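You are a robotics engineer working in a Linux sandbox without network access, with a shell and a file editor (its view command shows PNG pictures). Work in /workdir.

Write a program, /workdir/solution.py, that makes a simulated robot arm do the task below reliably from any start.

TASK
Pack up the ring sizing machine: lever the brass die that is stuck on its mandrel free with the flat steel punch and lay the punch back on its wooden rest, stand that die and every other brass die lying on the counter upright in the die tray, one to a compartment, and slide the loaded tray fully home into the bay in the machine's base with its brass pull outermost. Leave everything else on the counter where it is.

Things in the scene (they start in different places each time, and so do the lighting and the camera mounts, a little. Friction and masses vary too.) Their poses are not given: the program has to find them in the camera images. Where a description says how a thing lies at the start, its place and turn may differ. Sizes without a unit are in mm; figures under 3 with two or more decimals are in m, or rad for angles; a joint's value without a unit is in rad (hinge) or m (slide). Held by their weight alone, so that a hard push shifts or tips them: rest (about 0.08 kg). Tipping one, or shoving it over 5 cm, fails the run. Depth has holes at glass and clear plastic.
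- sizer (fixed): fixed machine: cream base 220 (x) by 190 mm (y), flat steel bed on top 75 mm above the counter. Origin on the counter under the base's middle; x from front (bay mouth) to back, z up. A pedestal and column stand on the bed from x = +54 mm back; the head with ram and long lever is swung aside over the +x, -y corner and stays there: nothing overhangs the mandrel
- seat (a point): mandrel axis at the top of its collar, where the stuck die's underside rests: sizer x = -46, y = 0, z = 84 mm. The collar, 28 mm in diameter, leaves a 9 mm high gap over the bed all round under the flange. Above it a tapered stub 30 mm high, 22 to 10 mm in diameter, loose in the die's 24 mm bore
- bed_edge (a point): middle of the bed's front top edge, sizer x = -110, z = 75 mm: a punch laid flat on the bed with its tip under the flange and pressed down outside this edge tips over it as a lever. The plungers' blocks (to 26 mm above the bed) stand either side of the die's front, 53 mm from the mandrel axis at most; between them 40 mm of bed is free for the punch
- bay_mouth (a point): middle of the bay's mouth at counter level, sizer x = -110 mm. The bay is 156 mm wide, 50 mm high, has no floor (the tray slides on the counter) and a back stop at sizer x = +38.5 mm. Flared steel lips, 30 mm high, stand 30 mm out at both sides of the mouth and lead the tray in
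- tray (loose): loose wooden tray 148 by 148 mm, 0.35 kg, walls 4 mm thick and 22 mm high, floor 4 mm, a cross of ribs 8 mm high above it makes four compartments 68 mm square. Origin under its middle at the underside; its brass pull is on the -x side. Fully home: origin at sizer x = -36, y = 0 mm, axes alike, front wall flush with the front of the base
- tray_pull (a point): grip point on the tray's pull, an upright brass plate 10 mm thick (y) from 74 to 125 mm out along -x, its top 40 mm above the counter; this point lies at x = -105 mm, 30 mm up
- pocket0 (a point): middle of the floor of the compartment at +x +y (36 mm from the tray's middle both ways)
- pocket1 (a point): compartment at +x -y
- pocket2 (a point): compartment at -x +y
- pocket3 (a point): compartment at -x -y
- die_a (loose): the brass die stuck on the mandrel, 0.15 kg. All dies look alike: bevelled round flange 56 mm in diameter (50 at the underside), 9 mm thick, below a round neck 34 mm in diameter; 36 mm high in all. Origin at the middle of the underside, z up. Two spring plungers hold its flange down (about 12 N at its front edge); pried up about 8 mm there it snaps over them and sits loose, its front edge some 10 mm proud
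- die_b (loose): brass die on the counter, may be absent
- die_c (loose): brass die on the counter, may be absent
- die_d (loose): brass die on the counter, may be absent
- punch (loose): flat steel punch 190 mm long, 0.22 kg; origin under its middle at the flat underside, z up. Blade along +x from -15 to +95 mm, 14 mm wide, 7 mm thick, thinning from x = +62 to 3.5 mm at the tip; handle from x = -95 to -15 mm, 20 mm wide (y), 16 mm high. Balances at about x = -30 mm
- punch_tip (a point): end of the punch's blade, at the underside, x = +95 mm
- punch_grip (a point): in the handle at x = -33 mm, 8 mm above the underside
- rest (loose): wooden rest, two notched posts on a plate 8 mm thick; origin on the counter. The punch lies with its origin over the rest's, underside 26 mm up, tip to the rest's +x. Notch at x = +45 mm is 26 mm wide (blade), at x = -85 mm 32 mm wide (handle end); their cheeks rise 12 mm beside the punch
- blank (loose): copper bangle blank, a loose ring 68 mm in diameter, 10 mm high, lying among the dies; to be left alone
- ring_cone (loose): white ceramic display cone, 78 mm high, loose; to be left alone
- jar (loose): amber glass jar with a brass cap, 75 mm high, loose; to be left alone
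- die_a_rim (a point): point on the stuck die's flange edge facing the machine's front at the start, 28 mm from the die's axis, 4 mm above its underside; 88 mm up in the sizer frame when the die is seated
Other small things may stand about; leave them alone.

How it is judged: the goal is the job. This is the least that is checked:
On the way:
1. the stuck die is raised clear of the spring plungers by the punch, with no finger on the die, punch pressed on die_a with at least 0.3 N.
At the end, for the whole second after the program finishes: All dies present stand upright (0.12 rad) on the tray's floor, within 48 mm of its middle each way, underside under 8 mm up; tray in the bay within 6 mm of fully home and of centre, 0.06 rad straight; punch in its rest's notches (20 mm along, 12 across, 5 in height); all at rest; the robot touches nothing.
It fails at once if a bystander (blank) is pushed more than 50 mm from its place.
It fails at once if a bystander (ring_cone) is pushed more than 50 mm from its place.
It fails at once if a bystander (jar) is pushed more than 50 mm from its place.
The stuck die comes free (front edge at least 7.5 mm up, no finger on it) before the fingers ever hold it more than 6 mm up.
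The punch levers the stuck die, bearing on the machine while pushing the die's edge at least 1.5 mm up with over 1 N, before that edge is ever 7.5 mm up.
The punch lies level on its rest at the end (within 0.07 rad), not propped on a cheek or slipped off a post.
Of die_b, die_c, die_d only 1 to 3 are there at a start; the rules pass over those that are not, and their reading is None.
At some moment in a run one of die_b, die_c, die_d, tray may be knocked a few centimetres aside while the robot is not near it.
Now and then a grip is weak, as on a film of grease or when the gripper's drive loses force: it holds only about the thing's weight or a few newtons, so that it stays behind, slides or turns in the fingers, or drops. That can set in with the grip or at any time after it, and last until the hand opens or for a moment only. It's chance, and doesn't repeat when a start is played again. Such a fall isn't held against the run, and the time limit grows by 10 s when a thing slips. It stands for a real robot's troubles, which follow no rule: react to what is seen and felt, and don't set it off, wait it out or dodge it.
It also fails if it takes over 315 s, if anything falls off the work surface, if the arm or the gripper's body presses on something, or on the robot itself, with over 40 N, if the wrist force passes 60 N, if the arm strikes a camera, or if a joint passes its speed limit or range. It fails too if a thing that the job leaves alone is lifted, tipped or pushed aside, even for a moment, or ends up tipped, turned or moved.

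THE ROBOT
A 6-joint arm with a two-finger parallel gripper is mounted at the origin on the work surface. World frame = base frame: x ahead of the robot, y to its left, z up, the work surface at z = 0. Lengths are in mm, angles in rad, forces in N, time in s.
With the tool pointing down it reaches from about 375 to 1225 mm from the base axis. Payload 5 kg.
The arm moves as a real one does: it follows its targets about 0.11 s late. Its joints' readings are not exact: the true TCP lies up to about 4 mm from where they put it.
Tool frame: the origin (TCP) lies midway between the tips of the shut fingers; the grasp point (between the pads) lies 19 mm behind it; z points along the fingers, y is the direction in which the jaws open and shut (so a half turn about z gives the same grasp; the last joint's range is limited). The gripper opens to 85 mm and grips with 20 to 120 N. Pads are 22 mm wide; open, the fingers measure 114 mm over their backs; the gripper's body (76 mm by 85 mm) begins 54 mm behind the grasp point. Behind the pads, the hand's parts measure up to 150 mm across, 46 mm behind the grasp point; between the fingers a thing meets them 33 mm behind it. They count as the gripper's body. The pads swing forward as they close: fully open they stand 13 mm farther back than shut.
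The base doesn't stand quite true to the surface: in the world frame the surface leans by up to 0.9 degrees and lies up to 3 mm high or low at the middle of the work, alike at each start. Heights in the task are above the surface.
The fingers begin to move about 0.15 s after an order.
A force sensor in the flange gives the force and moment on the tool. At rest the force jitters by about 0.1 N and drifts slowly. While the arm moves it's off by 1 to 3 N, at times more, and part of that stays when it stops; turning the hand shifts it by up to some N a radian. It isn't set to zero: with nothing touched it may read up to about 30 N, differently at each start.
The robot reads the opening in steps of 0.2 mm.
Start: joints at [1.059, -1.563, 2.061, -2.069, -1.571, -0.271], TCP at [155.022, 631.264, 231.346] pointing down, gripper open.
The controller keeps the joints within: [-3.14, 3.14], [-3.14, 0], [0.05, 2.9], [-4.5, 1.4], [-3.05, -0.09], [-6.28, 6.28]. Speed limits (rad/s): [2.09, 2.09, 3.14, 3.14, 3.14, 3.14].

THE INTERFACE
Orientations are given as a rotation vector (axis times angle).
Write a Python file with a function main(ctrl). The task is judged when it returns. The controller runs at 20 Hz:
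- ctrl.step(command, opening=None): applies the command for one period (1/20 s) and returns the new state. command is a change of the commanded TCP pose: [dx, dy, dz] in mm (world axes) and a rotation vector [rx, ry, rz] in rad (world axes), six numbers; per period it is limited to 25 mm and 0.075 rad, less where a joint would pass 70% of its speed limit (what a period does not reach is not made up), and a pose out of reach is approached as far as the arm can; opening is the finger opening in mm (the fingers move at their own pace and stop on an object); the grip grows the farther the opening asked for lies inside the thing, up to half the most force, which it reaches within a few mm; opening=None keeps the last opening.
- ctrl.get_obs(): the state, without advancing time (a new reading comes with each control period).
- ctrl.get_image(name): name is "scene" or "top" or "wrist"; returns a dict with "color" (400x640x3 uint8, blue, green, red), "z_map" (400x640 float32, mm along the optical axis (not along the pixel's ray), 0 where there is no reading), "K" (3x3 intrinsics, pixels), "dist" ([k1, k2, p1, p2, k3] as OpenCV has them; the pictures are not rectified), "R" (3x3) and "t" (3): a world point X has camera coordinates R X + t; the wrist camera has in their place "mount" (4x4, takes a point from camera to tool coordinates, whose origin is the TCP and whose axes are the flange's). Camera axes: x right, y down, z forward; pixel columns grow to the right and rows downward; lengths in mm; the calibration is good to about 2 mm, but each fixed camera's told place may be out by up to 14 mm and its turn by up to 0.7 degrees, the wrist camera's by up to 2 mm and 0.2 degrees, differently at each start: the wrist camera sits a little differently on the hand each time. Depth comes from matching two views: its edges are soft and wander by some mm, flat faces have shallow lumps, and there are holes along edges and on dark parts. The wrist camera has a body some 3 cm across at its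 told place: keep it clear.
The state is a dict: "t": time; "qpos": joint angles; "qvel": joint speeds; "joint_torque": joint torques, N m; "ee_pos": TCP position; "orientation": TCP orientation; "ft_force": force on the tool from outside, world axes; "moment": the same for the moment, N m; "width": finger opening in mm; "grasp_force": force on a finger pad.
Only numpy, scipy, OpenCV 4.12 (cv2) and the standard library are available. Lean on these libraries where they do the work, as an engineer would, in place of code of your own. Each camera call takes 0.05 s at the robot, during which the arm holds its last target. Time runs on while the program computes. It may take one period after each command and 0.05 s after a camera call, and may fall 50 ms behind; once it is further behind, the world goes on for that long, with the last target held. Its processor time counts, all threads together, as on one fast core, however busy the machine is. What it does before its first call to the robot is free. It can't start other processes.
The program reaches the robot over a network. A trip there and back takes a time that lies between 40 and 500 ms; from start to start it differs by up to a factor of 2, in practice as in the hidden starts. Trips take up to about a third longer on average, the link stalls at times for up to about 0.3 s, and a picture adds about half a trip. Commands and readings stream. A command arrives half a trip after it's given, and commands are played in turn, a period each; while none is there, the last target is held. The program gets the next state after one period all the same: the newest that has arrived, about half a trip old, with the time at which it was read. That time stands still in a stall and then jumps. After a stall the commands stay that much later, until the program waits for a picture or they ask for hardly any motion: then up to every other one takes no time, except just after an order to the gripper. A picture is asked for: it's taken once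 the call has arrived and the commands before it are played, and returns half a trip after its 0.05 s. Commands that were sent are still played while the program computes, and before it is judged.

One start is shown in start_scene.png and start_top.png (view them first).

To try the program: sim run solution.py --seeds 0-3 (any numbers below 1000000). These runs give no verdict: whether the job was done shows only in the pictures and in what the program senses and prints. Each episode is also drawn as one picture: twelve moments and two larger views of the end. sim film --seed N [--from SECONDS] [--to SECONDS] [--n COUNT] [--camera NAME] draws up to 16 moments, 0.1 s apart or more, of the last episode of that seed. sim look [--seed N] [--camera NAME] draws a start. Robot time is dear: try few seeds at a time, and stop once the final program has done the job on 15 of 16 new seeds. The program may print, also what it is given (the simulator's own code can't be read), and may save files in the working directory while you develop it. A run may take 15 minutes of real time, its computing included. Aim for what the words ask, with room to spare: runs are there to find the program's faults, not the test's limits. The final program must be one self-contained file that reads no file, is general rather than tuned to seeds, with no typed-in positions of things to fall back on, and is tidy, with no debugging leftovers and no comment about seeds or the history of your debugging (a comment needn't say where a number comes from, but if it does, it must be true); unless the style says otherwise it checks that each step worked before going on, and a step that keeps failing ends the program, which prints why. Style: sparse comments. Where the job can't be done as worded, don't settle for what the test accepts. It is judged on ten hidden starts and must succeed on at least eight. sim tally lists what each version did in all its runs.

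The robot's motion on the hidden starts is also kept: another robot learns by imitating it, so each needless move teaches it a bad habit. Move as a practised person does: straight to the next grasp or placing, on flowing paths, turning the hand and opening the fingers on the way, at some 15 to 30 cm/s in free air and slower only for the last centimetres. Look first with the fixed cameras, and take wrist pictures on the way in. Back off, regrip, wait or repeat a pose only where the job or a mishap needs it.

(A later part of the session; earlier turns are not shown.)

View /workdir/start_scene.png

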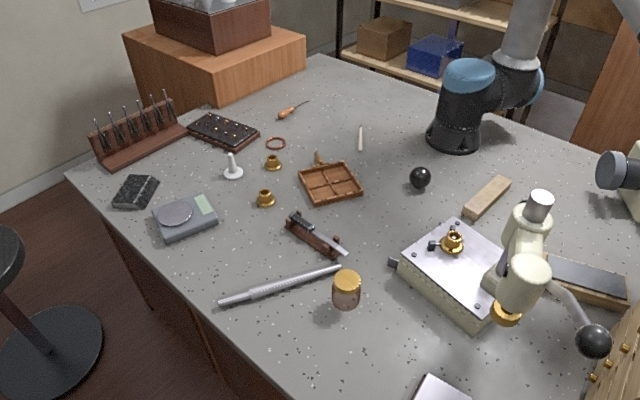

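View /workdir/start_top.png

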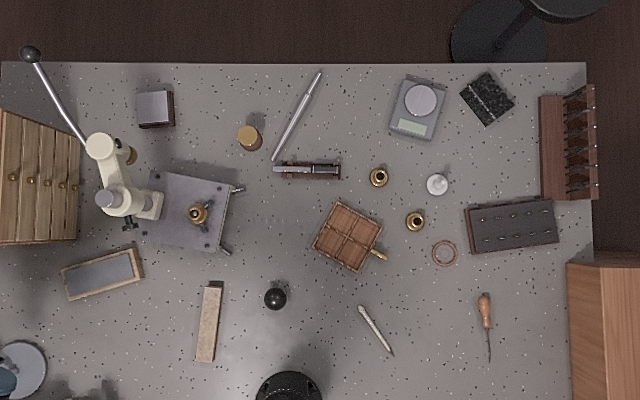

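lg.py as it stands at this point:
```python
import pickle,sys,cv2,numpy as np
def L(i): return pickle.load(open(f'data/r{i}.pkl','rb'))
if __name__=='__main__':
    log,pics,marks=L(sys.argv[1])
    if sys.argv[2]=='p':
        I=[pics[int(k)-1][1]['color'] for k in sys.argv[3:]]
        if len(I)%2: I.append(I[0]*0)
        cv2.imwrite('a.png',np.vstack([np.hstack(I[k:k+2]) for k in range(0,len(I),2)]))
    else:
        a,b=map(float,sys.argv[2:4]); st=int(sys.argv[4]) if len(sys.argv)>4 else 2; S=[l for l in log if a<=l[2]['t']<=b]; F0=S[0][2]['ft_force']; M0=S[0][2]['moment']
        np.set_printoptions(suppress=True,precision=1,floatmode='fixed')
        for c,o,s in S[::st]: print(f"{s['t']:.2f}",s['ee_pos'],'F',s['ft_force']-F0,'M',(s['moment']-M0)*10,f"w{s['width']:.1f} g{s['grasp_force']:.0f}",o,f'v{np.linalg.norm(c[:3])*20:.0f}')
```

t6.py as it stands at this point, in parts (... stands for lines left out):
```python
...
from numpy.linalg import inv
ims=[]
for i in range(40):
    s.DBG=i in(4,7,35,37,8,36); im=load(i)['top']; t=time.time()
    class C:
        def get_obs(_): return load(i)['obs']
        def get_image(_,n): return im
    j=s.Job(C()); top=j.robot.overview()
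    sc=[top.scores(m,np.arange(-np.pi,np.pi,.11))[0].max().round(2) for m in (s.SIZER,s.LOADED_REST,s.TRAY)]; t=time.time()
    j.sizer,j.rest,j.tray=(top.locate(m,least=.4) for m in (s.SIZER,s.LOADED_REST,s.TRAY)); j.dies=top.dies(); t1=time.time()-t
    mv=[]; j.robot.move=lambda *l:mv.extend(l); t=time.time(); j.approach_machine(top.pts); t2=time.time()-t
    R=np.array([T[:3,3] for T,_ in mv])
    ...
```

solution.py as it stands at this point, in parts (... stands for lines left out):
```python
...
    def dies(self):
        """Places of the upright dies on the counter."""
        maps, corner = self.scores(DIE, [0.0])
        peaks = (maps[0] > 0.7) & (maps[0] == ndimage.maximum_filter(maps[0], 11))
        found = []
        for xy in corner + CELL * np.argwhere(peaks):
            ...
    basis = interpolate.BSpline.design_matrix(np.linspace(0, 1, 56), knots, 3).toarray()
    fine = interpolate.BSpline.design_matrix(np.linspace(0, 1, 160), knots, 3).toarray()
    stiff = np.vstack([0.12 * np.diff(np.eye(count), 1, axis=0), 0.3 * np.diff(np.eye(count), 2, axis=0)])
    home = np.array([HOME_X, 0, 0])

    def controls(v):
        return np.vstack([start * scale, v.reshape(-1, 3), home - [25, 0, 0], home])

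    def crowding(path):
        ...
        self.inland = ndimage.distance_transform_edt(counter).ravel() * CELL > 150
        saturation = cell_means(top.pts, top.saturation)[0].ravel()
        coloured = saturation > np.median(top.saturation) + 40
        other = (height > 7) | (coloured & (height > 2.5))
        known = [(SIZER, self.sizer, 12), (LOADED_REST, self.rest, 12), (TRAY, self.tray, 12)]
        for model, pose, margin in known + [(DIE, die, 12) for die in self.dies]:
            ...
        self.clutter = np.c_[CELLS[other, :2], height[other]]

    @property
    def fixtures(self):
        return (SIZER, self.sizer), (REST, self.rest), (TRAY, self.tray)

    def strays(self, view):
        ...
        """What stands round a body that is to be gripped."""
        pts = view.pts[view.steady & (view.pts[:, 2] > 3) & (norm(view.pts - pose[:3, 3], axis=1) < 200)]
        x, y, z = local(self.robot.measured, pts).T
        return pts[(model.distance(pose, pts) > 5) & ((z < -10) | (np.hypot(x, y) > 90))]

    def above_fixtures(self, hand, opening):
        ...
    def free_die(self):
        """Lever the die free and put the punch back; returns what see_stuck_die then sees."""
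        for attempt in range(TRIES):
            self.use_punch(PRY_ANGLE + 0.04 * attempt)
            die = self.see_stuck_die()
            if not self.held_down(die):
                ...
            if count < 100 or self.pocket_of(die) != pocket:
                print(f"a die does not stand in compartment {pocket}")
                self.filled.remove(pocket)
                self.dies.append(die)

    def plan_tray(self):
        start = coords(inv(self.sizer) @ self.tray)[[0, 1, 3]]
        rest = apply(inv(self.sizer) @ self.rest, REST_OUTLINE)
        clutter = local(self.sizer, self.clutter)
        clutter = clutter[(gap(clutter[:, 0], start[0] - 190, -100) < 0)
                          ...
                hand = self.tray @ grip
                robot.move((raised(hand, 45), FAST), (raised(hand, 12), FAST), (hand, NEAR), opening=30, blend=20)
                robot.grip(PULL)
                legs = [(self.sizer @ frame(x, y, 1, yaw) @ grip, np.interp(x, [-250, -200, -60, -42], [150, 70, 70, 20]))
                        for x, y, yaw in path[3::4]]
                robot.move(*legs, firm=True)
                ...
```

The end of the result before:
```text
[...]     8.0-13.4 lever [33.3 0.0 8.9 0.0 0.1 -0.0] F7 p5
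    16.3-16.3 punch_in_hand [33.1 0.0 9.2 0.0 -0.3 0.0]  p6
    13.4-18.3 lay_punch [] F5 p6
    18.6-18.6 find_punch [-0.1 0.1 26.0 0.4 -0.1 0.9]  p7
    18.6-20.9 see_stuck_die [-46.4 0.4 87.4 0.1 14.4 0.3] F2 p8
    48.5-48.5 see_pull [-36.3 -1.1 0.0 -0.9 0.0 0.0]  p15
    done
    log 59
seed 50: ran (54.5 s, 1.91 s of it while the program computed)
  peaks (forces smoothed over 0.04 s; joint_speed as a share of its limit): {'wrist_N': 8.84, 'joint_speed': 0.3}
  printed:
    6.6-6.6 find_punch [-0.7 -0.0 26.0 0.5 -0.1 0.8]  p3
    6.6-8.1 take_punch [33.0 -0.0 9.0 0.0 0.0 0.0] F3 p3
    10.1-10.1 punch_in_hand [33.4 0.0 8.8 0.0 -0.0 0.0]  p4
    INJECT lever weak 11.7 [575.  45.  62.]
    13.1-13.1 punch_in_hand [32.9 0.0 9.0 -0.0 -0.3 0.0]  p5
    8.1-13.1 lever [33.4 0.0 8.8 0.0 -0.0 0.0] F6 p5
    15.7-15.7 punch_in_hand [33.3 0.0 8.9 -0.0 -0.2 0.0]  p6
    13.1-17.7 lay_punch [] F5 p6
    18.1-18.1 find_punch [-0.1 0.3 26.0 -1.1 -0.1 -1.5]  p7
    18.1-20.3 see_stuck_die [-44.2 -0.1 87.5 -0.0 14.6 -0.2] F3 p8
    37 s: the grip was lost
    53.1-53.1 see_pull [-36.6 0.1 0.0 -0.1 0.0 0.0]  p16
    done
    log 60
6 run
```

```bash
cd /workdir; python3 lg.py 55 12.2 13 5; echo "[('lever',0,72,78,'weak',999,1.6),('lever',0,72,78,'weak',999,2.2),('lever',0,72,78,'weak',16,2.2)]" > inject.txt; sim run dev.py --seeds 45-48 > o.txt; grep -vE "find_die|take_die|place_die|drawn|survey|slide|check" o.txt
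```

```text
12.25 [550.1  -6.7  63.3] F [0.0 0.0 0.0] M [0.0 0.0 0.0] w20.0 g4 19.93 v21
12.51 [550.3  -5.3  57.5] F [-0.3  0.2  1.2] M [-1.6  0.1 -0.3] w20.0 g3 19.93 v21
12.75 [550.4  -3.5  52.8] F [ 0.2 -0.8  1.8] M [-6.9  1.0 -0.1] w20.0 g3 19.93 v21
13.00 [550.8  -1.4  48.6] F [ 0.2 -0.3  1.1] M [-8.0 -0.4 -1.1] w20.0 g3 19.93 v21
seed 45: ran (57.78 s, 1.89 s of it while the program computed)
  peaks (forces smoothed over 0.04 s; joint_speed as a share of its limit): {'wrist_N': 9.84, 'joint_speed': 0.29}
  printed:
    6.2-6.2 find_punch [-0.9 0.1 26.0 0.2 -0.1 0.3]  p3
    6.2-7.6 take_punch [33.0 -0.0 9.0 0.0 0.0 0.0] F3 p3
    9.6-9.6 punch_in_hand [33.2 0.0 8.6 0.0 0.0 -0.0]  p4
    INJECT lever weak 11.3 [524.  92.  62.]
    12.7-12.7 punch_in_hand [30.8 0.0 15.9 0.0 8.8 -0.0]  p5
    13 s: the grip is too weak to lever with
    14.9-14.9 find_punch [97.2 129.3 66.6 0.0 -10.1 0.5]  p6
    14.9-16.4 take_punch [33.0 0.0 9.0 0.0 0.0 0.0] F5 p6
    18.2-18.2 punch_in_hand [32.6 0.0 8.4 -0.0 -0.1 -0.0]  p7
    16.4-20.9 lever [32.6 0.0 8.4 -0.0 -0.1 -0.0] F6 p7
    23.4-23.4 punch_in_hand [32.6 0.0 8.3 0.0 -0.1 0.0]  p8
    20.9-25.4 lay_punch [] F7 p8
    25.7-25.7 find_punch [0.3 -0.3 26.0 -0.3 -0.1 1.0]  p9
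    25.7-27.6 see_stuck_die [-43.8 0.4 87.2 -0.0 14.2 -0.1] F2 p10
    56.4-56.4 see_pull [-36.2 0.1 0.0 0.0 0.0 0.0]  p17
    done
    log 63
seed 46: ran (53.18 s, 2.15 s of it while the program computed)
  peaks (forces smoothed over 0.04 s; joint_speed as a share of its limit): {'wrist_N': 8.69, 'joint_speed': 0.27}
  printed:
    7.2-7.2 find_punch [-0.8 0.2 25.9 -0.5 -0.1 -1.0]  p3
    7.2-8.6 take_punch [33.0 0.0 9.0 0.0 0.0 -0.0] F3 p3
    11.1-11.1 punch_in_hand [32.9 -0.0 8.4 0.0 0.0 0.0]  p4
    INJECT lever weak 12.5 [591. 118.  70.]
    14 s: the punch is not in the hand
    15.9-15.9 find_punch [297.5 64.2 17.1 -5.1 -8.0 0.6]  p6
    15.9-18.1 take_punch [33.0 0.0 -10.0 0.0 0.0 0.0] F9 p6
    19.8-19.8 punch_in_hand [32.6 0.0 -10.9 0.0 0.1 -0.0]  p7
    18.1-22.5 lever [32.6 0.0 -10.9 0.0 0.1 -0.0] F10 p7
    25.6-25.6 punch_in_hand [32.1 -0.0 -10.9 -0.0 0.1 0.0]  p8
    22.5-27.6 lay_punch [] F4 p8
    28.0-28.0 find_punch [0.5 0.2 25.9 -0.2 -0.1 0.9]  p9
    28.0-30.7 see_stuck_die [-43.1 0.3 86.9 -0.0 14.0 -0.0] F3 p10
    51.8-51.8 see_pull [-35.2 -0.4 0.0 -0.4 0.0 0.0]  p15
    done
    log 62
seed 47: ran (69.82 s, 2.2 s of it while the program computed)
  peaks (forces smoothed over 0.04 s; joint_speed as a share of its limit): {'wrist_N': 10.44, 'joint_speed': 0.33}
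  printed:
    6.6-6.6 find_punch [-0.7 0.7 26.1 -0.3 -0.1 -0.6]  p3
    6.6-8.0 take_punch [33.0 0.0 9.0 -0.0 -0.0 0.0] F17 p3
    10.3-10.3 punch_in_hand [33.2 0.0 8.9 -0.0 0.0 0.0]  p4
    INJECT lever weak 12.0 [467. -39.  57.]
    13.3-13.3 punch_in_hand [31.1 -0.0 17.1 0.0 9.5 0.0]  p5
    14 s: the grip is too weak to lever with
    15.7-15.7 find_punch [-39.5 193.2 67.4 -8.1 -9.5 -0.2]  p6
    15.7-17.1 take_punch [33.0 0.0 9.0 0.0 0.0 0.0] F1 p6
    18.8-18.8 punch_in_hand [33.4 -0.0 8.3 0.0 -0.1 0.0]  p7
    17.1-21.5 lever [33.4 -0.0 8.3 0.0 -0.1 0.0] F6 p7
    24.4-24.4 punch_in_hand [33.0 0.0 8.2 0.0 -0.1 0.0]  p8
    21.5-26.3 lay_punch [] F5 p8
    27.0-27.0 find_punch [-0.5 0.3 26.1 0.6 -0.2 -0.2]  p9
    27.0-28.7 see_stuck_die [-44.8 -0.1 87.4 -0.1 14.2 -0.3] F3 p10
    31 s: the grip was lost
    32.0-33.1 see_stuck_die [-44.8 -0.0 87.4 -0.0 13.9 -0.2] F3 p11
    68.4-68.4 see_pull [-36.1 0.2 0.0 0.2 0.0 0.0]  p20
    done
    log 64
seed 48: ran (52.67 s, 1.57 s of it while the program computed)
  peaks (forces smoothed over 0.04 s; joint_speed as a share of its limit): {'wrist_N': 8.69, 'joint_speed': 0.31}
  printed:
    7.0-7.0 find_punch [-0.7 0.1 25.9 0.2 -0.0 1.2]  p3
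    7.0-8.5 take_punch [33.0 -0.0 9.0 -0.0 0.0 0.0] F11 p3
    10.6-10.6 punch_in_hand [33.6 -0.0 8.8 -0.0 0.1 -0.0]  p4
    INJECT lever weak 12.3 [551.  -6.  60.]
    13.7-13.7 punch_in_hand [30.9 -0.0 16.0 -0.0 9.0 0.0]  p5
    14 s: the grip is too weak to lever with
    16.0-16.0 find_punch [131.4 148.6 66.5 -1.8 -9.9 0.9]  p6
    16.0-17.5 take_punch [33.0 -0.0 9.0 0.0 0.0 0.0] F5 p6
    19.2-19.2 punch_in_hand [32.7 0.0 8.4 0.0 -0.0 -0.0]  p7
    17.5-21.9 lever [32.7 0.0 8.4 0.0 -0.0 -0.0] F6 p7
    24.6-24.6 punch_in_hand [32.7 0.0 8.4 0.0 -0.0 0.0]  p8
    21.9-26.6 lay_punch [] F3 p8
    27.0-27.0 find_punch [-0.3 0.3 25.9 0.9 -0.1 0.4]  p9
    27.0-29.1 see_stuck_die [-43.4 0.3 87.1 -0.1 14.4 -0.6] F2 p10
    51.3-51.3 see_pull [-35.3 1.1 0.0 0.3 0.0 0.0]  p15
    done
    log 61
4 run
```

```bash
cd /workdir; rm inject.txt; python3 - <<'E'
from lg import L; import numpy as np; from scipy.spatial.transform import Rotation as R
for r in list(range(2,11))+[12,13,14,33,34,35,36,38,39,41,42,44]:
    log,pics,marks=L(r); a,b=[m[1:] for m in marks if m[0]=='lever'][0]; z0=pics[3][2]; S=[l[2] for l in log[a:b+12] if l[2]['t']>z0['t']]
    R0=R.from_rotvec(z0['orientation']); ang=np.degrees([(R.from_rotvec(x['orientation'])*R0.inv()).magnitude() for x in S]); k=ang.argmax()
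    Fz=np.array([x['ft_force'][2]-z0['ft_force'][2] for x in S]); fx=np.array([(x['ft_force']-z0['ft_force'])@R0.apply([1,0,0]) for x in S])
    print(r,'Fz',np.interp([8,10,12,14,16,18],ang[:k+1],Fz[:k+1]).round(1),'along',np.interp([12,14,15,16,17,18,18.8],ang[:k+1],fx[:k+1]).round(1),ang.max().round(1))
E
python3 - <<'E'
s=open('solution.py').read()
def rep(a,b,n=1):
    global s
    assert s.count(a)>=1,a
    s=s.replace(a,b)
rep("maps[0] > 0.7)","maps[0] > 0.66)")
rep("home - [25, 0, 0], home])","lead_in, home])")
rep("    home = np.array([HOME_X, 0, 0])\n","    home = np.array([HOME_X, 0, 0])\n    lead_in = home - [min(25, (HOME_X - start[0]) / 8), 0, 0]\n")
rep("PRY_ANGLE + 0.04 * attempt","PRY_ANGLE + 0.03 * attempt")
rep("[150, 70, 70, 20]","[160, 100, 100, 25]")
rep("        return pts[(model.distance(pose, pts) > 5) & ((z < -10) | (np.hypot(x, y) > 90))]","        pts = pts[(model.distance(pose, pts) > 5) & ((z < -10) | (np.hypot(x, y) > 90))]\n        return np.vstack([pts, self.clutter[self.clutter[:, 2] > 50]])")
i=s.index("        other = (height > 7) |"); j=s.index("    @property\n    def fixtures")
s=s[:i]+'''        self.clutter = np.empty((0, 3))
        self.add_clutter((height > 7) | (coloured & (height > 2.5)), top.pts)

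    def add_clutter(self, occupied, pts):
        """Note the occupied cells that hold nothing the job deals with, each with its highest point."""
        known = [(SIZER, self.sizer), (LOADED_REST, self.rest), (TRAY, self.tray), *((DIE, T) for T in self.dies)]
        for model, pose in known:
            occupied &= ~model.covers(pose, CELLS, 12)
        x, y, _ = local(self.sizer, CELLS).T
        occupied &= ~((gap(x, -152, -100) < 0) & (gap(abs(y), 66, 108) < 0))  # the bay's lips
        labels = ndimage.label(occupied.reshape(GRID), np.ones((3, 3)))[0].ravel()
        occupied &= np.bincount(labels)[labels] > 8
        highest = np.zeros(len(CELLS))
        np.maximum.at(highest, cell_of(pts), pts[:, 2])
        self.clutter = np.vstack([self.clutter, np.c_[CELLS[occupied, :2], highest[occupied]]])

'''+s[j:]
rep('''                self.dies.append(die)

''','''                self.dies.append(die)
        low = view.pts[view.steady & (view.pts[:, 2] < 90)]
        self.add_clutter(cell_means(low, low[:, 2])[0].ravel() > 4, low)

''')
open('solution.py','w').write(s)
E
sed -i 's/s.DBG=i in(4,7,35,37,8,36); //; s/top.locate(m,least=.4)/top.locate(m,hidden=0)/' t6.py; OMP_NUM_THREADS=1 python3 t6.py | cut -c1-110 | awk '{$2=$3=$4="";print}' | grep -E "^(1|4|7|8|9|16|25|35|36|37|39) "; cat solution.py
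```

```text
2 Fz [4.1 6.7 3.8 5.6 5.8 4.7] along [-1.2 -3.2 -4.7 -4.9 -1.7 -2.7 -3.2] 19.0
3 Fz [3.4 6.1 3.3 3.8 3.8 2.2] along [-4.  -4.2 -5.6 -6.3 -6.6 -4.2 -4.7] 19.0
4 Fz [3.1 4.  3.9 2.1 2.2 1.8] along [-3.4 -1.6 -1.4 -3.4 -4.7 -3.  -1.2] 19.1
5 Fz [4.9 7.  4.6 3.7 4.7 2.5] along [-4.2 -3.4 -5.2 -6.3 -4.5 -3.3 -3.9] 18.9
6 Fz [5.3 6.7 3.6 4.2 4.2 2.4] along [-2.8 -4.5 -5.7 -6.1 -4.9 -3.7 -4.1] 18.9
7 Fz [5.7 6.9 4.3 5.9 5.2 3.7] along [-3.1 -5.4 -5.9 -5.3 -4.3 -4.9 -4.9] 18.8
8 Fz [4.3 6.6 4.1 4.2 4.  3.1] along [-2.3 -3.2 -5.5 -4.4 -2.6 -2.4 -3. ] 19.1
9 Fz [4.4 6.8 4.  4.7 4.6 3. ] along [-2.8 -3.4 -4.7 -5.  -3.  -2.7 -2.9] 19.0
10 Fz [3.4 5.2 2.6 2.1 2.9 1.2] along [-2.5 -1.9 -3.2 -5.2 -5.2 -3.4 -2.4] 18.9
12 Fz [4.9 6.9 3.5 4.5 5.5 4. ] along [-2.3 -3.3 -6.1 -6.4 -5.1 -2.6 -3.8] 18.8
13 Fz [5.1 7.1 4.1 4.7 4.8 4. ] along [-2.1 -3.9 -4.7 -3.7 -2.2 -3.1 -2.8] 19.0
14 Fz [0.  3.1 2.7 1.2 2.  0.9] along [-2.1 -1.1 -2.2 -3.6 -4.6 -3.2 -0.7] 18.9
33 Fz [5.6 6.6 4.2 4.5 4.1 3.3] along [-3.3 -3.3 -4.8 -5.3 -3.6 -3.4 -3.5] 19.0
34 Fz [2.1 4.5 2.8 1.7 2.5 0.5] along [-3.5 -2.8 -5.  -5.4 -4.7 -3.1 -2.8] 19.0
35 Fz [2.9 5.1 2.3 2.6 3.8 1.9] along [-0.5 -1.6 -2.4 -3.8 -0.5 -0.9 -1.1] 19.0
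36 Fz [3.7 5.4 2.8 3.1 3.4 1.7] along [-2.2 -4.8 -6.7 -6.1 -3.5 -3.8 -3.6] 18.9
38 Fz [4.3 6.2 4.  3.5 4.3 3. ] along [-1.5 -2.3 -3.9 -4.4 -4.4 -2.  -2.7] 19.0
39 Fz [6.2 8.2 4.7 6.3 5.7 4.7] along [-2.8 -4.8 -5.8 -5.4 -4.4 -3.  -3.5] 18.9
41 Fz [2.6 3.6 2.9 1.1 1.4 0.9] along [-2.4 -0.3 -1.6 -2.9 -2.3 -1.2 -0.4] 19.0
42 Fz [3.2 5.2 2.7 3.3 3.8 2.3] along [-3.7 -4.6 -6.  -5.7 -4.4 -3.6 -4. ] 19.0
44 Fz [4.5 5.8 3.  3.9 3.6 2.1] along [-2.8 -4.6 -5.7 -5.5 -3.9 -3.  -3.8] 18.9
1    2 0.71 0.03 z 230.0 plan 0.21 the punch's rest stands in the tray's way into the bay, and is n
4    3 0.7 0.03 z 230.0 plan 0.13 [ 0.7 1.3 3.2 35.1]
7    2 0.64 0.03 z 230.0 plan 0.33 the tray has no clear way into the bay
8    1 0.66 0.03 z 230.0 plan 0.17 the punch's rest stands in the tray's way into the bay, and is n
9    1 0.67 0.03 z 230.0 plan 0.2 the punch's rest stands in the tray's way into the bay, and is n
16    3 0.76 0.03 z 230.0 plan 0.16 [ 1.5 4. 8.1 75.8]
25    1 0.65 0.03 z 317.0 plan 0.12 [ 1.6 1.7 50.9 10.9]
35    3 0.61 0.03 z 230.0 plan 0.17 [ 1.7 1.9 9.9 16.1]
36    3 0.68 0.03 z 230.0 plan 0.15 the punch's rest stands in the tray's way into the bay, and is
37    2 0.63 0.03 z 230.0 plan 0.13 [ 3.8 3.7 13.5 75.5]
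39    3 0.65 0.03 z 230.0 plan 0.11 [ 2.7 4. 14.2 73.5]
"""Pack up the ring sizing machine: lever the stuck die free, load the tray, slide it home.

Poses are 4x4 matrices in the counter's frame (mm, z = height above the counter).
The hand's frame sits at the TCP: z up the fingers, x toward the wrist camera, y along the jaws.
"""
import itertools

import cv2
import numpy as np
from numpy.linalg import inv, norm
from scipy import interpolate, ndimage, optimize, spatial
from scipy.spatial.transform import Rotation

DT = 0.05
FAST, NEAR, SLOW = 260.0, 70.0, 25.0   # mm/s
ACCEL = 700.0                          # mm/s^2
TURN_ARM = 220.0                       # mm of path that a radian counts for
FORCE_LIMIT = 28.0
FIRM = 35.0                            # N on a pad
TRIES = 4

CELL = 4.0
GRID_LO = np.array([100.0, -650.0])
GRID = (250, 340)

BED, EDGE_X, SEAT_X, SEAT_Z, HOME_X = 75.0, -110.0, -46.0, 84.0, -36.0
REST_Z = 26.0
TIP_X, TIP_IN = 95.0, -62.5
PRY_ANGLE = np.radians(19)
HANDLE, NECK, FLANGE, PULL = 20.0, 34.0, 54.0, 10.0
PULL_GRIP = (-110.0, 0.0, 18.0)
NECK_GRIP = 19.0
RIMS = [(r * np.cos(a), r * np.sin(a), z) for r, z in ((25, 0), (28, 6), (17, 36)) for a in np.arange(32) * np.pi / 16]
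POCKETS = [(36, 36), (36, -36), (-36, 36), (-36, -36)]


class Mishap(Exception):
    """A step went wrong and may be tried again."""


class GiveUp(Exception):
    """The job cannot be finished."""


# ---------------------------------------------------------------- geometry

def frame(x=0.0, y=0.0, z=0.0, yaw=0.0, pitch=0.0, roll=0.0):
    T = np.eye(4)
    T[:3, :3] = Rotation.from_euler("ZYX", [yaw, pitch, roll]).as_matrix()
    T[:3, 3] = x, y, z
    return T


def coords(T):
    return np.r_[T[:3, 3], Rotation.from_matrix(T[:3, :3]).as_euler("ZYX")]


def apply(T, pts):
    return np.asarray(pts) @ T[:3, :3].T + T[:3, 3]


def local(T, pts):
    return (np.asarray(pts) - T[:3, 3]) @ T[:3, :3]


def yaw_of(T):
    return np.arctan2(T[1, 0], T[0, 0])


def tilt_of(T):
    return np.arccos(np.clip(T[2, 2], -1, 1))


def wrap(angle):
    return (angle + np.pi) % (2 * np.pi) - np.pi


def at_height(T, z):
    T = T.copy()
    T[2, 3] = z
    return T


def raised(T, dz):
    return at_height(T, T[2, 3] + dz)


def upright_axis(T, yaw):
    """The same round body, with its frame spun about its axis to head along yaw."""
    heading = T[:3, :3].T @ [np.cos(yaw), np.sin(yaw), 0]
    return T @ frame(yaw=np.arctan2(heading[1], heading[0]))


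def signed_distance(*gaps):
    """Distance to a solid, from the signed gaps to it along each axis."""
    return np.sqrt(sum(np.maximum(g, 0) ** 2 for g in gaps)) + np.minimum(np.maximum.reduce(gaps), 0)


def gap(v, lo, hi):
    return np.maximum(lo - v, v - hi)


def box(x0, x1, y0, y1, z0, z1):
    return lambda x, y: (gap(x, x0, x1), gap(y, y0, y1)), z0, z1


def tube(cx, cy, inner, outer, z0, z1):
    return lambda x, y: (gap(np.hypot(x - cx, y - cy), inner or -outer, outer),), z0, z1


class Model:
    """A body made of boxes and tubes, with its height map at 1 mm."""

    def __init__(self, span, solids, headroom=15.0):
        self.span, self.solids, self.headroom = span, solids, headroom
        self.top = max(z1 for _, _, z1 in solids)
        x, y = np.mgrid[-span:span + 1, -span:span + 1].astype(float)
        height = np.zeros(x.shape)
        for outline, _, z1 in sorted(solids, key=lambda s: s[2]):
            height += np.clip(0.5 - signed_distance(*outline(x, y)), 0, 1) * (z1 - height)
        self.sharp = ndimage.gaussian_filter(height, 1.5)
        self.soft = ndimage.gaussian_filter(height, 3.0)
        self.to_step = ndimage.distance_transform_edt(ndimage.morphological_gradient(height, 3) < 3)
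        self.to_body = ndimage.distance_transform_edt(height < 1)

    def sample(self, image, q):
        return ndimage.map_coordinates(image, q[:, :2].T + self.span, order=1, mode="nearest")

    def distance(self, pose, pts):
        x, y, z = local(pose, pts).T
        return np.minimum.reduce([signed_distance(*outline(x, y), gap(z, z0, z1))
                                  for outline, z0, z1 in self.solids])

    def explains(self, pose, pts, tolerance):
        """Mask of the points on the part of the surface that can be seen from above."""
        return (abs(self.distance(pose, pts)) < tolerance) & (self.distance(pose, pts + [0, 0, 2]) > -0.6)

    def covers(self, pose, pts, margin):
        return self.sample(self.to_body, local(pose, pts)) < margin


def punch_solids(z):
    return [box(-95, -15, -10, 10, z, z + 16), box(-15, 65, -7, 7, z, z + 7), box(65, 75, -7, 7, z, z + 6.1),
            box(75, 85, -7, 7, z, z + 5.1), box(85, 95, -7, 7, z, z + 4)]


REST_SOLIDS = [box(-100, 69, -23, 23, 0, 8), box(38, 52, -23, 23, 0, 26), box(-92, -78, -23, 23, 0, 26),
               box(38, 52, 13, 23, 0, 38), box(38, 52, -23, -13, 0, 38),
               box(-92, -78, 16, 23, 0, 38), box(-92, -78, -23, -16, 0, 38)]
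PUNCH = Model(112, punch_solids(0))
REST = Model(124, REST_SOLIDS)
LOADED_REST = Model(124, REST_SOLIDS + punch_solids(REST_Z))
DIE = Model(44, [tube(0, 0, 12, 27.5, 0, 9), tube(0, 0, 12, 17, 0, 36)])
TRAY = Model(144, [box(-74, 74, -74, 74, 0, 4), box(-74, 74, -2, 2, 0, 12), box(-2, 2, -74, 74, 0, 12),
                   box(-74, -70, -74, 74, 0, 22), box(70, 74, -74, 74, 0, 22), box(-74, 74, -74, -70, 0, 22),
                   box(-74, 74, 70, 74, 0, 22), box(-125, -74, -5, 5, 0, 40)])
SIZER = Model(164, [box(-110, 110, -95, 95, 0, BED), box(54, 110, -36, 36, 0, 120),
                    tube(SEAT_X, 0, 0, 28, SEAT_Z, 93), tube(SEAT_X, 0, 0, 17, SEAT_Z, 118),
                    tube(-73, 36, 0, 9, BED, 101), tube(-73, -36, 0, 9, BED, 101)], headroom=220)


# ---------------------------------------------------------------- perception

CELLS = np.c_[np.indices(GRID).reshape(2, -1).T * CELL + GRID_LO, np.zeros(GRID[0] * GRID[1])]


def cell_of(pts):
    ij = np.clip(np.round((pts[:, :2] - GRID_LO) / CELL).astype(int), 0, np.array(GRID) - 1)
    return np.ravel_multi_index(ij.T, GRID)


def cell_means(pts, values):
    cells = cell_of(pts)
    count = np.bincount(cells, minlength=len(CELLS))
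    mean = np.bincount(cells, values, len(CELLS)) / np.maximum(count, 1)
    return mean.reshape(GRID).astype(np.float32), count.reshape(GRID) > 0


def counter_frame(pts):
    """The counter's frame in the world, from a plane fitted to the low points."""
    pts = pts[(abs(pts[:, 2]) < 40) & (norm(pts[:, :2], axis=1) < 1100)][::7]
    A = np.c_[pts[:, :2], np.ones(len(pts))]
    error = pts[:, 2] - np.percentile(pts[:, 2], 35)
    for band in (15, 8, 5, 3, 2):
        keep = abs(error) < band
        plane = np.linalg.lstsq(A[keep], pts[keep, 2], rcond=None)[0]
        error = pts[:, 2] - A @ plane
    return frame(z=plane[2], pitch=-np.arctan(plane[0]), roll=np.arctan(plane[1]))


def camera_points(image, stride):
    """Points in the camera's frame, and their pixels."""
    depth = image["z_map"]
    v, u = (stride * k for k in np.nonzero(depth[::stride, ::stride]))
    rays = cv2.undistortPoints(np.c_[u, v].astype(np.float32)[:, None], image["K"], image["dist"])[:, 0]
    return np.c_[rays, np.ones(len(u))] * depth[v, u, None], (v, u)


class View:
    """A picture as coloured points in the counter's frame."""

    def __init__(self, image, camera, stride):
        depth = image["z_map"]
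        steady = cv2.morphologyEx(depth, cv2.MORPH_GRADIENT, np.ones((3, 3))) < 0.025 * depth
        pts, pixels = camera_points(image, stride)
        world = apply(camera, pts)
        hue, saturation, _ = cv2.cvtColor(image["color"], cv2.COLOR_BGR2HSV)[pixels].T
        self.counter = counter_frame(world)
        self.pts = local(self.counter, world)
        self.steady = steady[pixels]
        self.saturation = saturation
        self.warm = (hue <= 35) & (saturation > 40)
        self.brass = self.warm & (hue >= 13)
        # Depth is smeared behind the outlines of the hand and of what it holds.
        nearest = cv2.erode(np.where(depth > 0, depth, np.float32(1e4)), np.ones((7, 7)))[pixels]
        smeared = (nearest < 190) & (depth[pixels] > nearest + 12) & ~self.steady
        self.keep((self.pts[:, 2] > -15) & ~smeared)

    def keep(self, mask):
        self.pts, self.steady, self.saturation = self.pts[mask], self.steady[mask], self.saturation[mask]
        self.warm, self.brass = self.warm[mask], self.brass[mask]

    def scores(self, model, yaws, near=None, reach=60, hidden=0.0):
        """For each heading and cell, the share of the model's height map that the picture bears out.

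        hidden is how far the parts out of view are excused, from 0 to 1.
        """
        pts = self.pts[self.pts[:, 2] < model.top + model.headroom]
        height, seen = cell_means(pts, np.minimum(pts[:, 2], model.top + 15))
        layers = np.array([cv2.GaussianBlur(a, (0, 0), 0.5) for a in (height, seen.astype(np.float32))])
        n = int(model.span / CELL)
        lo, hi = np.zeros(2, int), np.array(GRID)
        if near is not None:
            middle = np.array(np.unravel_index(cell_of(near[None, :3, 3])[0], GRID))
            lo, hi = np.maximum(middle - int(reach / CELL), lo), np.minimum(middle + int(reach / CELL) + 1, hi)
        height, seen = np.pad(layers, [(0, 0), (n, n), (n, n)])[:, lo[0]:hi[0] + 2 * n, lo[1]:hi[1] + 2 * n]
        patch = np.c_[np.mgrid[-n:n + 1, -n:n + 1].reshape(2, -1).T * CELL, np.zeros((2 * n + 1) ** 2)]
        maps = []
        for yaw in yaws:
            q = local(frame(yaw=yaw), patch)
            mask = (model.sample(model.to_step, q) < 9).reshape(2 * n + 1, -1).astype(np.float32)
            shape = model.sample(model.soft, q).reshape(mask.shape).astype(np.float32) * mask
            match = 2 * cv2.matchTemplate(height, shape, cv2.TM_CCORR)
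            match -= cv2.matchTemplate(height ** 2, mask, cv2.TM_CCORR)
            total = (shape ** 2).sum()
            if hidden:
                total = (1 - hidden) * total + hidden * cv2.matchTemplate(seen, shape ** 2, cv2.TM_CCORR)
            maps.append(match / total)
        return np.array(maps), GRID_LO + lo * CELL

    def locate(self, model, near=None, reach=60, turn=0.6, least=0.4, hidden=0.9):
        """Pose of a body that stands flat on the counter, anywhere or near a guess."""
        yaws = np.arange(-np.pi, np.pi, 0.11) if near is None else yaw_of(near) + np.arange(-turn, turn + 0.01, 0.1)
        maps, corner = self.scores(model, yaws, near, reach, hidden)
        k, *ij = np.unravel_index(maps.argmax(), maps.shape)
        if maps.max() < least:
            return None
        return self.align(model, frame(*(corner + CELL * np.array(ij)), 0, yaws[k]))

    def align(self, model, pose):
        """Refine place and heading on the steps of the model's height map."""
        pts = self.pts[(self.pts[:, 2] < model.top + 6) & (abs(self.pts[:, :2] - pose[:2, 3]).max(1) < model.span)]
        pts = thin(pts[model.sample(model.to_step, local(pose, pts)) < 8], 4000)

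        def moved(d):
            return pose @ frame(d[0], d[1], 0, d[2] / 100)

        d = np.zeros(3)
        for image in (model.soft, model.sharp):
            d = optimize.least_squares(lambda d: model.sample(image, local(moved(d), pts)) - pts[:, 2], d,
                                       loss="soft_l1", f_scale=2, ftol=1e-4, max_nfev=12).x
        return moved(d)

    def dies(self):
        """Places of the upright dies on the counter."""
        maps, corner = self.scores(DIE, [0.0])
        peaks = (maps[0] > 0.66) & (maps[0] == ndimage.maximum_filter(maps[0], 11))
        found = []
        for xy in corner + CELL * np.argwhere(peaks):
            if self.brass[norm(self.pts[:, :2] - xy, axis=1) < 26].mean() > 0.3:
                found.append(frame(*xy))
        return found


def thin(pts, count):
    return pts[np.linspace(0, len(pts) - 1, min(count, len(pts))).astype(int)]


def fit(model, pose, pts, free=(1, 1, 1, 1, 1, 1), bands=(10, 4)):
    """Full pose of a body from points on it, and how many of the points lie on its surface."""
    pts = pts[norm(pts - pose[:3, 3], axis=1) < model.span + bands[0]]

    def moved(d):
        return pose @ frame(*(d * free / np.repeat([1, model.span], 3)))

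    d = np.zeros(6)
    for band in bands:
        close = thin(pts[abs(model.distance(moved(d), pts)) < band], 900)
        if len(close) < 30:
            return pose, 0
        d = optimize.least_squares(lambda d: np.r_[model.distance(moved(d), close), 0.05 * d], d,
                                   loss="cauchy", f_scale=band / 5, ftol=1e-3, max_nfev=15).x
< truncated lines 335-905 >
... 1.2), 40), blend=8, limit=15)
        reach = TIP_IN - EDGE_X
        arc = [holding(EDGE_X + (reach + 3.5 * np.sin(a)) / np.cos(a), -0.8, a) for a in np.linspace(0.06, angle, 8)]
        robot.move(*[(T, 60) for T in arc], limit=40)
        robot.wait(2)
        if robot.weak_for > 3:
            punch = robot.commanded @ self.punch_in_hand(robot.look(), grasp)
            if tilt_of(punch) < angle - 0.07:
                # The die is still down, so its flange holds the punch while the hand takes a new grip.
                robot.move((holding(TIP_IN, 0, 0.11), 100), limit=40)
                raise Mishap("the grip is too weak to lever with")
        robot.queue((holding(TIP_IN - 4, 0.5, 0.12), 140), (holding(-86, 3, 0.06), 140), (holding(-104, 30), FAST))
        return grasp

    def lay_punch(self, grasp):
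        robot = self.robot
        over = self.rest @ frame(z=REST_Z + 50) @ inv(grasp)
        robot.move(*self.carry_punch(over, grasp), blend=30)
        view = robot.look()
        grasp = self.punch_in_hand(view, grasp)
        view.keep(PUNCH.distance(robot.measured @ grasp, view.pts) > 4)
        rest = view.locate(REST, self.rest, reach=35, turn=0.3, least=0.3)
        if rest is None:
            raise GiveUp("the punch's rest cannot be found")
        self.rest = rest
        hand = self.rest @ frame(z=REST_Z + 0.5) @ inv(grasp)
        hand = self.above_fixtures(hand, 34)
        robot.move((raised(hand, 18), 150), (raised(hand, 5), NEAR), (hand, SLOW), blend=8, limit=12)
        robot.release(34)
        robot.move((raised(hand, 80), FAST), opening=44)

    # -- the dies

    def see_stuck_die(self):
        """The pose of the die on the mandrel, or None if it has come off."""
        robot = self.robot
        robot.move(*self.travel(self.sizer @ frame(SEAT_X - 20, 0, 165, 0, -0.13)), opening=56)
        view = robot.look()
        die, count = fit(DIE, self.sizer @ frame(SEAT_X, 0, SEAT_Z + 3, 0, 0.12), view.pts[view.brass])
        if count < 300 or norm(local(self.sizer, die[:3, 3])[:2] - [SEAT_X, 0]) > 9:
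            return None
        return upright_axis(die, yaw_of(self.sizer))

    def stow(self, die, on_mandrel=False):
        robot = self.robot
        for _ in range(TRIES + 2):
            if die is None:
                die, on_mandrel = self.sizer @ frame(EDGE_X), False
            try:
                if on_mandrel:
                    grasp = self.take_stuck_die(die)
                else:
                    die, view = self.find_die(die)
                    pocket = self.pocket_of(die)
                    if pocket is not None:
                        return self.filled.add(pocket)
                    grasp = self.take_die(die, view)
                if tilt_of(grasp) < 0.6:
                    return self.place_die(grasp)
                die = self.right_die(grasp)
            except Mishap as why:
                die = at_height(robot.measured, 0)
                self.recover(why, np.clip(robot.state["width"] + 14, 48, 85))
                on_mandrel = norm(local(self.sizer, die[:3, 3])[:2] - [SEAT_X, 0]) < 35
                if on_mandrel:
                    die = self.see_stuck_die()
                    if self.held_down(die):
                        die = self.free_die()
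        raise GiveUp("a die keeps getting away")

    def pocket_of(self, die):
        """The compartment that the die stands in, if any."""
        x, y, z = local(self.tray, die[:3, 3])
        if max(abs(x), abs(y)) < 46 and z < 7 and tilt_of(die) < 0.08:
            return int(np.argmin(norm(np.array(POCKETS) - [x, y], axis=1)))
        return None

    def loose_die(self, view, near):
        """The nearest die in view that is neither stowed nor waiting its turn, however it lies."""
        pts = view.pts[self.strays(view) & view.brass]
        for place in [self.tray @ frame(*POCKETS[pocket], 4) for pocket in self.filled] + self.dies:
            pts = pts[DIE.distance(fit(DIE, place, pts, free=(1, 1, 0, 0, 0, 0))[0], pts) > 5]
        lies = [(0, np.pi), *itertools.product(np.arange(10) * np.pi / 5, (0.6, 1.4, 2.0))]
        for group in sorted(clusters(pts, 150), key=lambda g: norm(g[:, :2] - near[:2, 3], axis=1).mean())[:3]:
            top = np.percentile(group[:, 2], 98)
            for attempt in ([(0, 0)], lies):
                starts = [frame(*group[:, :2].mean(0), 0, *lie) @ frame(z=-13) for lie in attempt]
                fits = [fit(DIE, raised(T, top - apply(T, RIMS)[:, 2].max()), group, bands=(25, 10, 4)) for T in starts]
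                die, count = max(fits, key=lambda result: result[1])
                if count > max(130, 0.7 * (DIE.distance(die, group) < 12).sum()) and apply(die, RIMS)[:, 2].min() > -3:
                    return die
        return None

    def find_die(self, guess):
        """Look down on where the die should be, then from higher up, then where the top camera sees brass."""
        robot = self.robot
        for height in (95, 170, 200, 200):
            over = frame(*guess[:2, 3], height, yaw_of(robot.hand))
            if SIZER.covers(self.sizer, over[None, :3, 3], 40)[0]:
                over = self.off_column(at_height(over, max(height, 165)))
            robot.move(*self.travel(over), opening=56)
            view = robot.look()
            self.see_tray(view, needed=False)
            die = self.loose_die(view, guess)
            if die is not None and height < 200 and norm(die[:2, 3] - guess[:2, 3]) > 90:
                guess = die
            elif die is not None:
                return die, view
            elif height > 100:
                guess = frame(*self.spot_from_top(brass=True, default=guess[:3, 3]))
        raise GiveUp("a die cannot be found")

    def take_stuck_die(self, die):
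        robot = self.robot
        hand = frame(*apply(die, [0, 0, NECK_GRIP + 2]), yaw_of(self.sizer), -0.13)
        robot.move((hand @ frame(z=22), FAST), (hand, NEAR), opening=48, blend=15)
        robot.grip(NECK)
        robot.queue((raised(hand, 14), NEAR), (raised(hand, 50), FAST))
        return inv(hand) @ die

    def take_die(self, die, view):
        """Grip the neck, or the flange of a die that has fallen over; returns the die's pose in the hand."""
        robot = self.robot
        tilt, yaw = tilt_of(die), yaw_of(robot.hand)
        width, point = (FLANGE, apply(die, [0, 0, 5])) if tilt > 1.1 else (NECK, apply(die, [0, 0, NECK_GRIP + 8]))
        if min(tilt, np.pi - tilt) < 0.15:
            headings = yaw + np.linspace(-1.5, 1.5, 13)
        else:
            headings = np.arctan2(die[1, 2], die[0, 2]) + np.array([0, np.pi])
        around = self.surroundings(view, DIE, die)

        def hand_at(heading):
            lean = np.arctan2(die[:2, 2] @ [np.cos(heading), np.sin(heading)], die[2, 2])
            return frame(*point, heading, np.clip(lean, -0.55, 0.55) * (tilt > 0.15)) @ frame(z=-8)

        def cost(heading):
            room = hand_room(hand_at(heading), width + 16, around)
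            return abs(wrap(heading - yaw)) + 0.5 * max(8 - room, 0)

        hand = self.above_fixtures(hand_at(min(headings, key=cost)), width + 16)
        while hand_room(hand, width + 16, around) < 0.5:
            hand = hand @ frame(z=1)
            if local(hand, point)[2] < -4:
                raise GiveUp("a die lies where the fingers cannot get at it")
        legs = self.travel(raised(hand, 60)) if norm(hand[:2, 3] - robot.hand[:2, 3]) > 45 else []
        robot.move(*legs, (hand @ frame(z=40), FAST), (hand @ frame(z=12), FAST), (hand, NEAR),
                   opening=width + 16, blend=20)
        robot.grip(width)
        return inv(hand) @ die

    def free_spot(self, attitude):
        """The nearest place on the counter with room for a die and a hand that leans this way."""
        here, lean = self.robot.hand[:3, 3], attitude[:3, 2] * [1, 1, 0]
        spots = CELLS[self.inland & (norm(CELLS - here, axis=1) < 400) & (CELLS[:, 0] > 380)][::3]
        spots = spots[norm(spots + 300 * lean, axis=1) > 400]
        clutter = spatial.KDTree(self.clutter[:, :2])
        for offset in (-40, 0, 90):
            pts = spots + offset * lean
            free = clutter.query(pts[:, :2])[0] > 50
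            for model, pose in [*self.fixtures, *((DIE, T) for T in self.dies)]:
                free &= model.distance(pose, pts) > (110 if model is SIZER else 50)
            spots = spots[free]
        if not len(spots):
            raise GiveUp("there is no room on the counter to right a fallen die")
        return spots[np.argmin(norm(spots - here, axis=1))]

    def right_die(self, grasp):
        """Turn a fallen die toward upright and let it settle on a free part of the counter."""
        robot = self.robot
        attitude = frame(yaw=yaw_of(robot.hand), pitch=-0.7 * np.sign(grasp[0, 2]))
        spot = self.free_spot(attitude)
        hand = frame(*spot) @ attitude
        die = hand @ grasp
        hand = raised(hand, max(1.5 - apply(die, RIMS)[:, 2].min(), 10))
        robot.move(*self.travel(raised(hand, 30), hang=35), (hand, NEAR), blend=20, limit=14)
        robot.release(robot.state["width"] + 22)
        robot.queue((hand @ frame(z=45), FAST))
        return frame(*spot)

    def place_die(self, grasp):
        robot = self.robot

        def holding(pocket, height):
            spot = apply(self.tray, [*POCKETS[pocket], height])
            return frame(*spot, yaw_of(robot.hand)) @ inv(upright_axis(grasp, 0))

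        free = [k for k in range(len(POCKETS)) if k not in self.filled]
        free.sort(key=lambda k: (POCKETS[k][0], norm(holding(k, 0)[:2, 3] - robot.hand[:2, 3])))
        over = frame(*(-15 * robot.hand[:3, 0])) @ holding(free[0], 62)
        robot.move(*self.travel(over, hang=NECK_GRIP + 3))
        view = robot.look()
        pts = view.pts[view.brass & (view.pts[:, 2] > 44)]
        die, count = max((fit(DIE, raised(robot.measured @ grasp, dz), pts) for dz in (0, -12)),
                         key=lambda result: result[1])
        if count < 200:
            raise Mishap("the die is not in the hand")
        grasp = inv(robot.measured) @ die
        self.see_tray(view)
        inside = local(self.tray, view.pts[view.steady & (gap(view.pts[:, 2], 9, 62) < 0)
                                           & (DIE.distance(die, view.pts) > 6)])[:, :2]
        pocket = next((k for k in free if (norm(inside - POCKETS[k], axis=1) < 28).sum() < 25), None)
        if pocket is None:
            raise GiveUp("no compartment is empty")
        hand = holding(pocket, 5)
        robot.move((raised(hand, 45), FAST), (raised(hand, 8), 110), (hand, 35), blend=12, limit=14)
        robot.release(46)
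        robot.queue((raised(hand, 35), FAST))
        self.filled.add(pocket)

    # -- the tray

    def see_tray(self, view, needed=True):
        tray = view.locate(TRAY, self.tray, 70, least=0.35 if needed else 0.55, hidden=0.9 if needed else 0.4)
        if tray is not None:
            self.tray = tray
        elif needed:
            raise GiveUp("the tray cannot be found")

    def see_pull(self, view):
        """Find the tray by its pull, which is all that shows of it in the bay."""
        pts = view.pts[view.brass & (gap(view.pts[:, 2], 37.5, 43) < 0)]
        for group in clusters(pts[norm(pts - apply(self.tray, PULL_GRIP), axis=1) < 200], 40):
            middle = group.mean(0)
            axes = np.linalg.svd(group[:, :2] - middle[:2], full_matrices=False)[2]
            axes *= np.sign(axes[0] @ self.sizer[:2, 0])
            along, across = axes @ (group - middle)[:, :2].T
            if across.std() < 4 < along.std():
                self.tray = frame(*middle[:2], 0, np.arctan2(axes[0, 1], axes[0, 0])) @ frame(along.min() + 124)
                if local(self.sizer, self.tray[:3, 3])[0] > -90:
                    return
        self.see_tray(view)

    def check_load(self):
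        """Look at the tray on the way to its pull; dies that do not stand right go back on the list."""
        robot = self.robot
        robot.move(*self.travel(self.tray @ frame(-75, 0, 115)), opening=36)
        view = robot.look()
        self.see_tray(view)
        for pocket in sorted(self.filled):
            die, count = fit(DIE, self.tray @ frame(*POCKETS[pocket], 4), view.pts[view.brass])
            if count < 100 or self.pocket_of(die) != pocket:
                print(f"a die does not stand in compartment {pocket}")
                self.filled.remove(pocket)
                self.dies.append(die)
        low = view.pts[view.steady & (view.pts[:, 2] < 90)]
        self.add_clutter(cell_means(low, low[:, 2])[0].ravel() > 4, low)

    def plan_tray(self):
        start = coords(inv(self.sizer) @ self.tray)[[0, 1, 3]]
        rest = apply(inv(self.sizer) @ self.rest, REST_OUTLINE)
        clutter = local(self.sizer, self.clutter)
        clutter = clutter[(gap(clutter[:, 0], start[0] - 190, -100) < 0)
                          & (gap(clutter[:, 1], min(start[1], 0) - 160, max(start[1], 0) + 160) < 0)]
        low = TRAY_FOOTPRINT + FINGER_FOOTPRINT
        obstacles = [(BAY_SIDE, TRAY_FOOTPRINT, 12, -0.3), (BAY_SIDE * [1, -1], TRAY_FOOTPRINT, 12, -0.3),
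                     (rest, low, 18, 2), (thin(clutter, 250), low, 22, 4),
                     (thin(clutter[clutter[:, 2] > 55], 60), HAND_FOOTPRINT, 10, 0)]
        path = plan_slide(start, [o for o in obstacles if len(o[0])])
        if path is None and plan_slide(start, obstacles[:2] + [o for o in obstacles[3:] if len(o[0])]) is not None:
            raise GiveUp("the punch's rest stands in the tray's way into the bay, and is not to be moved")
        if path is None:
            raise GiveUp("the tray has no clear way into the bay")
        return path

    def slide_tray(self):
        robot = self.robot
        grip = frame(*PULL_GRIP)
        for _ in range(TRIES):
            path = self.plan_tray()
            try:
                hand = self.tray @ grip
                robot.move((raised(hand, 45), FAST), (raised(hand, 12), FAST), (hand, NEAR), opening=30, blend=20)
                robot.grip(PULL)
                legs = [(self.sizer @ frame(x, y, 1, yaw) @ grip, np.interp(x, [-250, -200, -60, -42], [160, 100, 100, 25]))
                        for x, y, yaw in path[3::4]]
                robot.move(*legs, firm=True)
                robot.release(30)
                robot.move((raised(robot.hand @ frame(-20), 80), FAST))
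                self.tray = self.sizer @ frame(HOME_X)
            except Mishap as why:
                self.tray = at_height(robot.measured @ inv(grip), 0)
                self.recover(why, 30)
            self.see_pull(robot.look())
            x, y, _ = local(self.sizer, apply(self.tray, PULL_GRIP))
            if -3.5 < x - PULL_GRIP[0] - HOME_X < 6 and abs(y) < 5:
                return
        raise GiveUp("the tray does not go home")


def main(ctrl):
    try:
        Job(ctrl).run()
        print("done")
    except (GiveUp, Mishap) as why:
        print(f"stopped: {why}")
```

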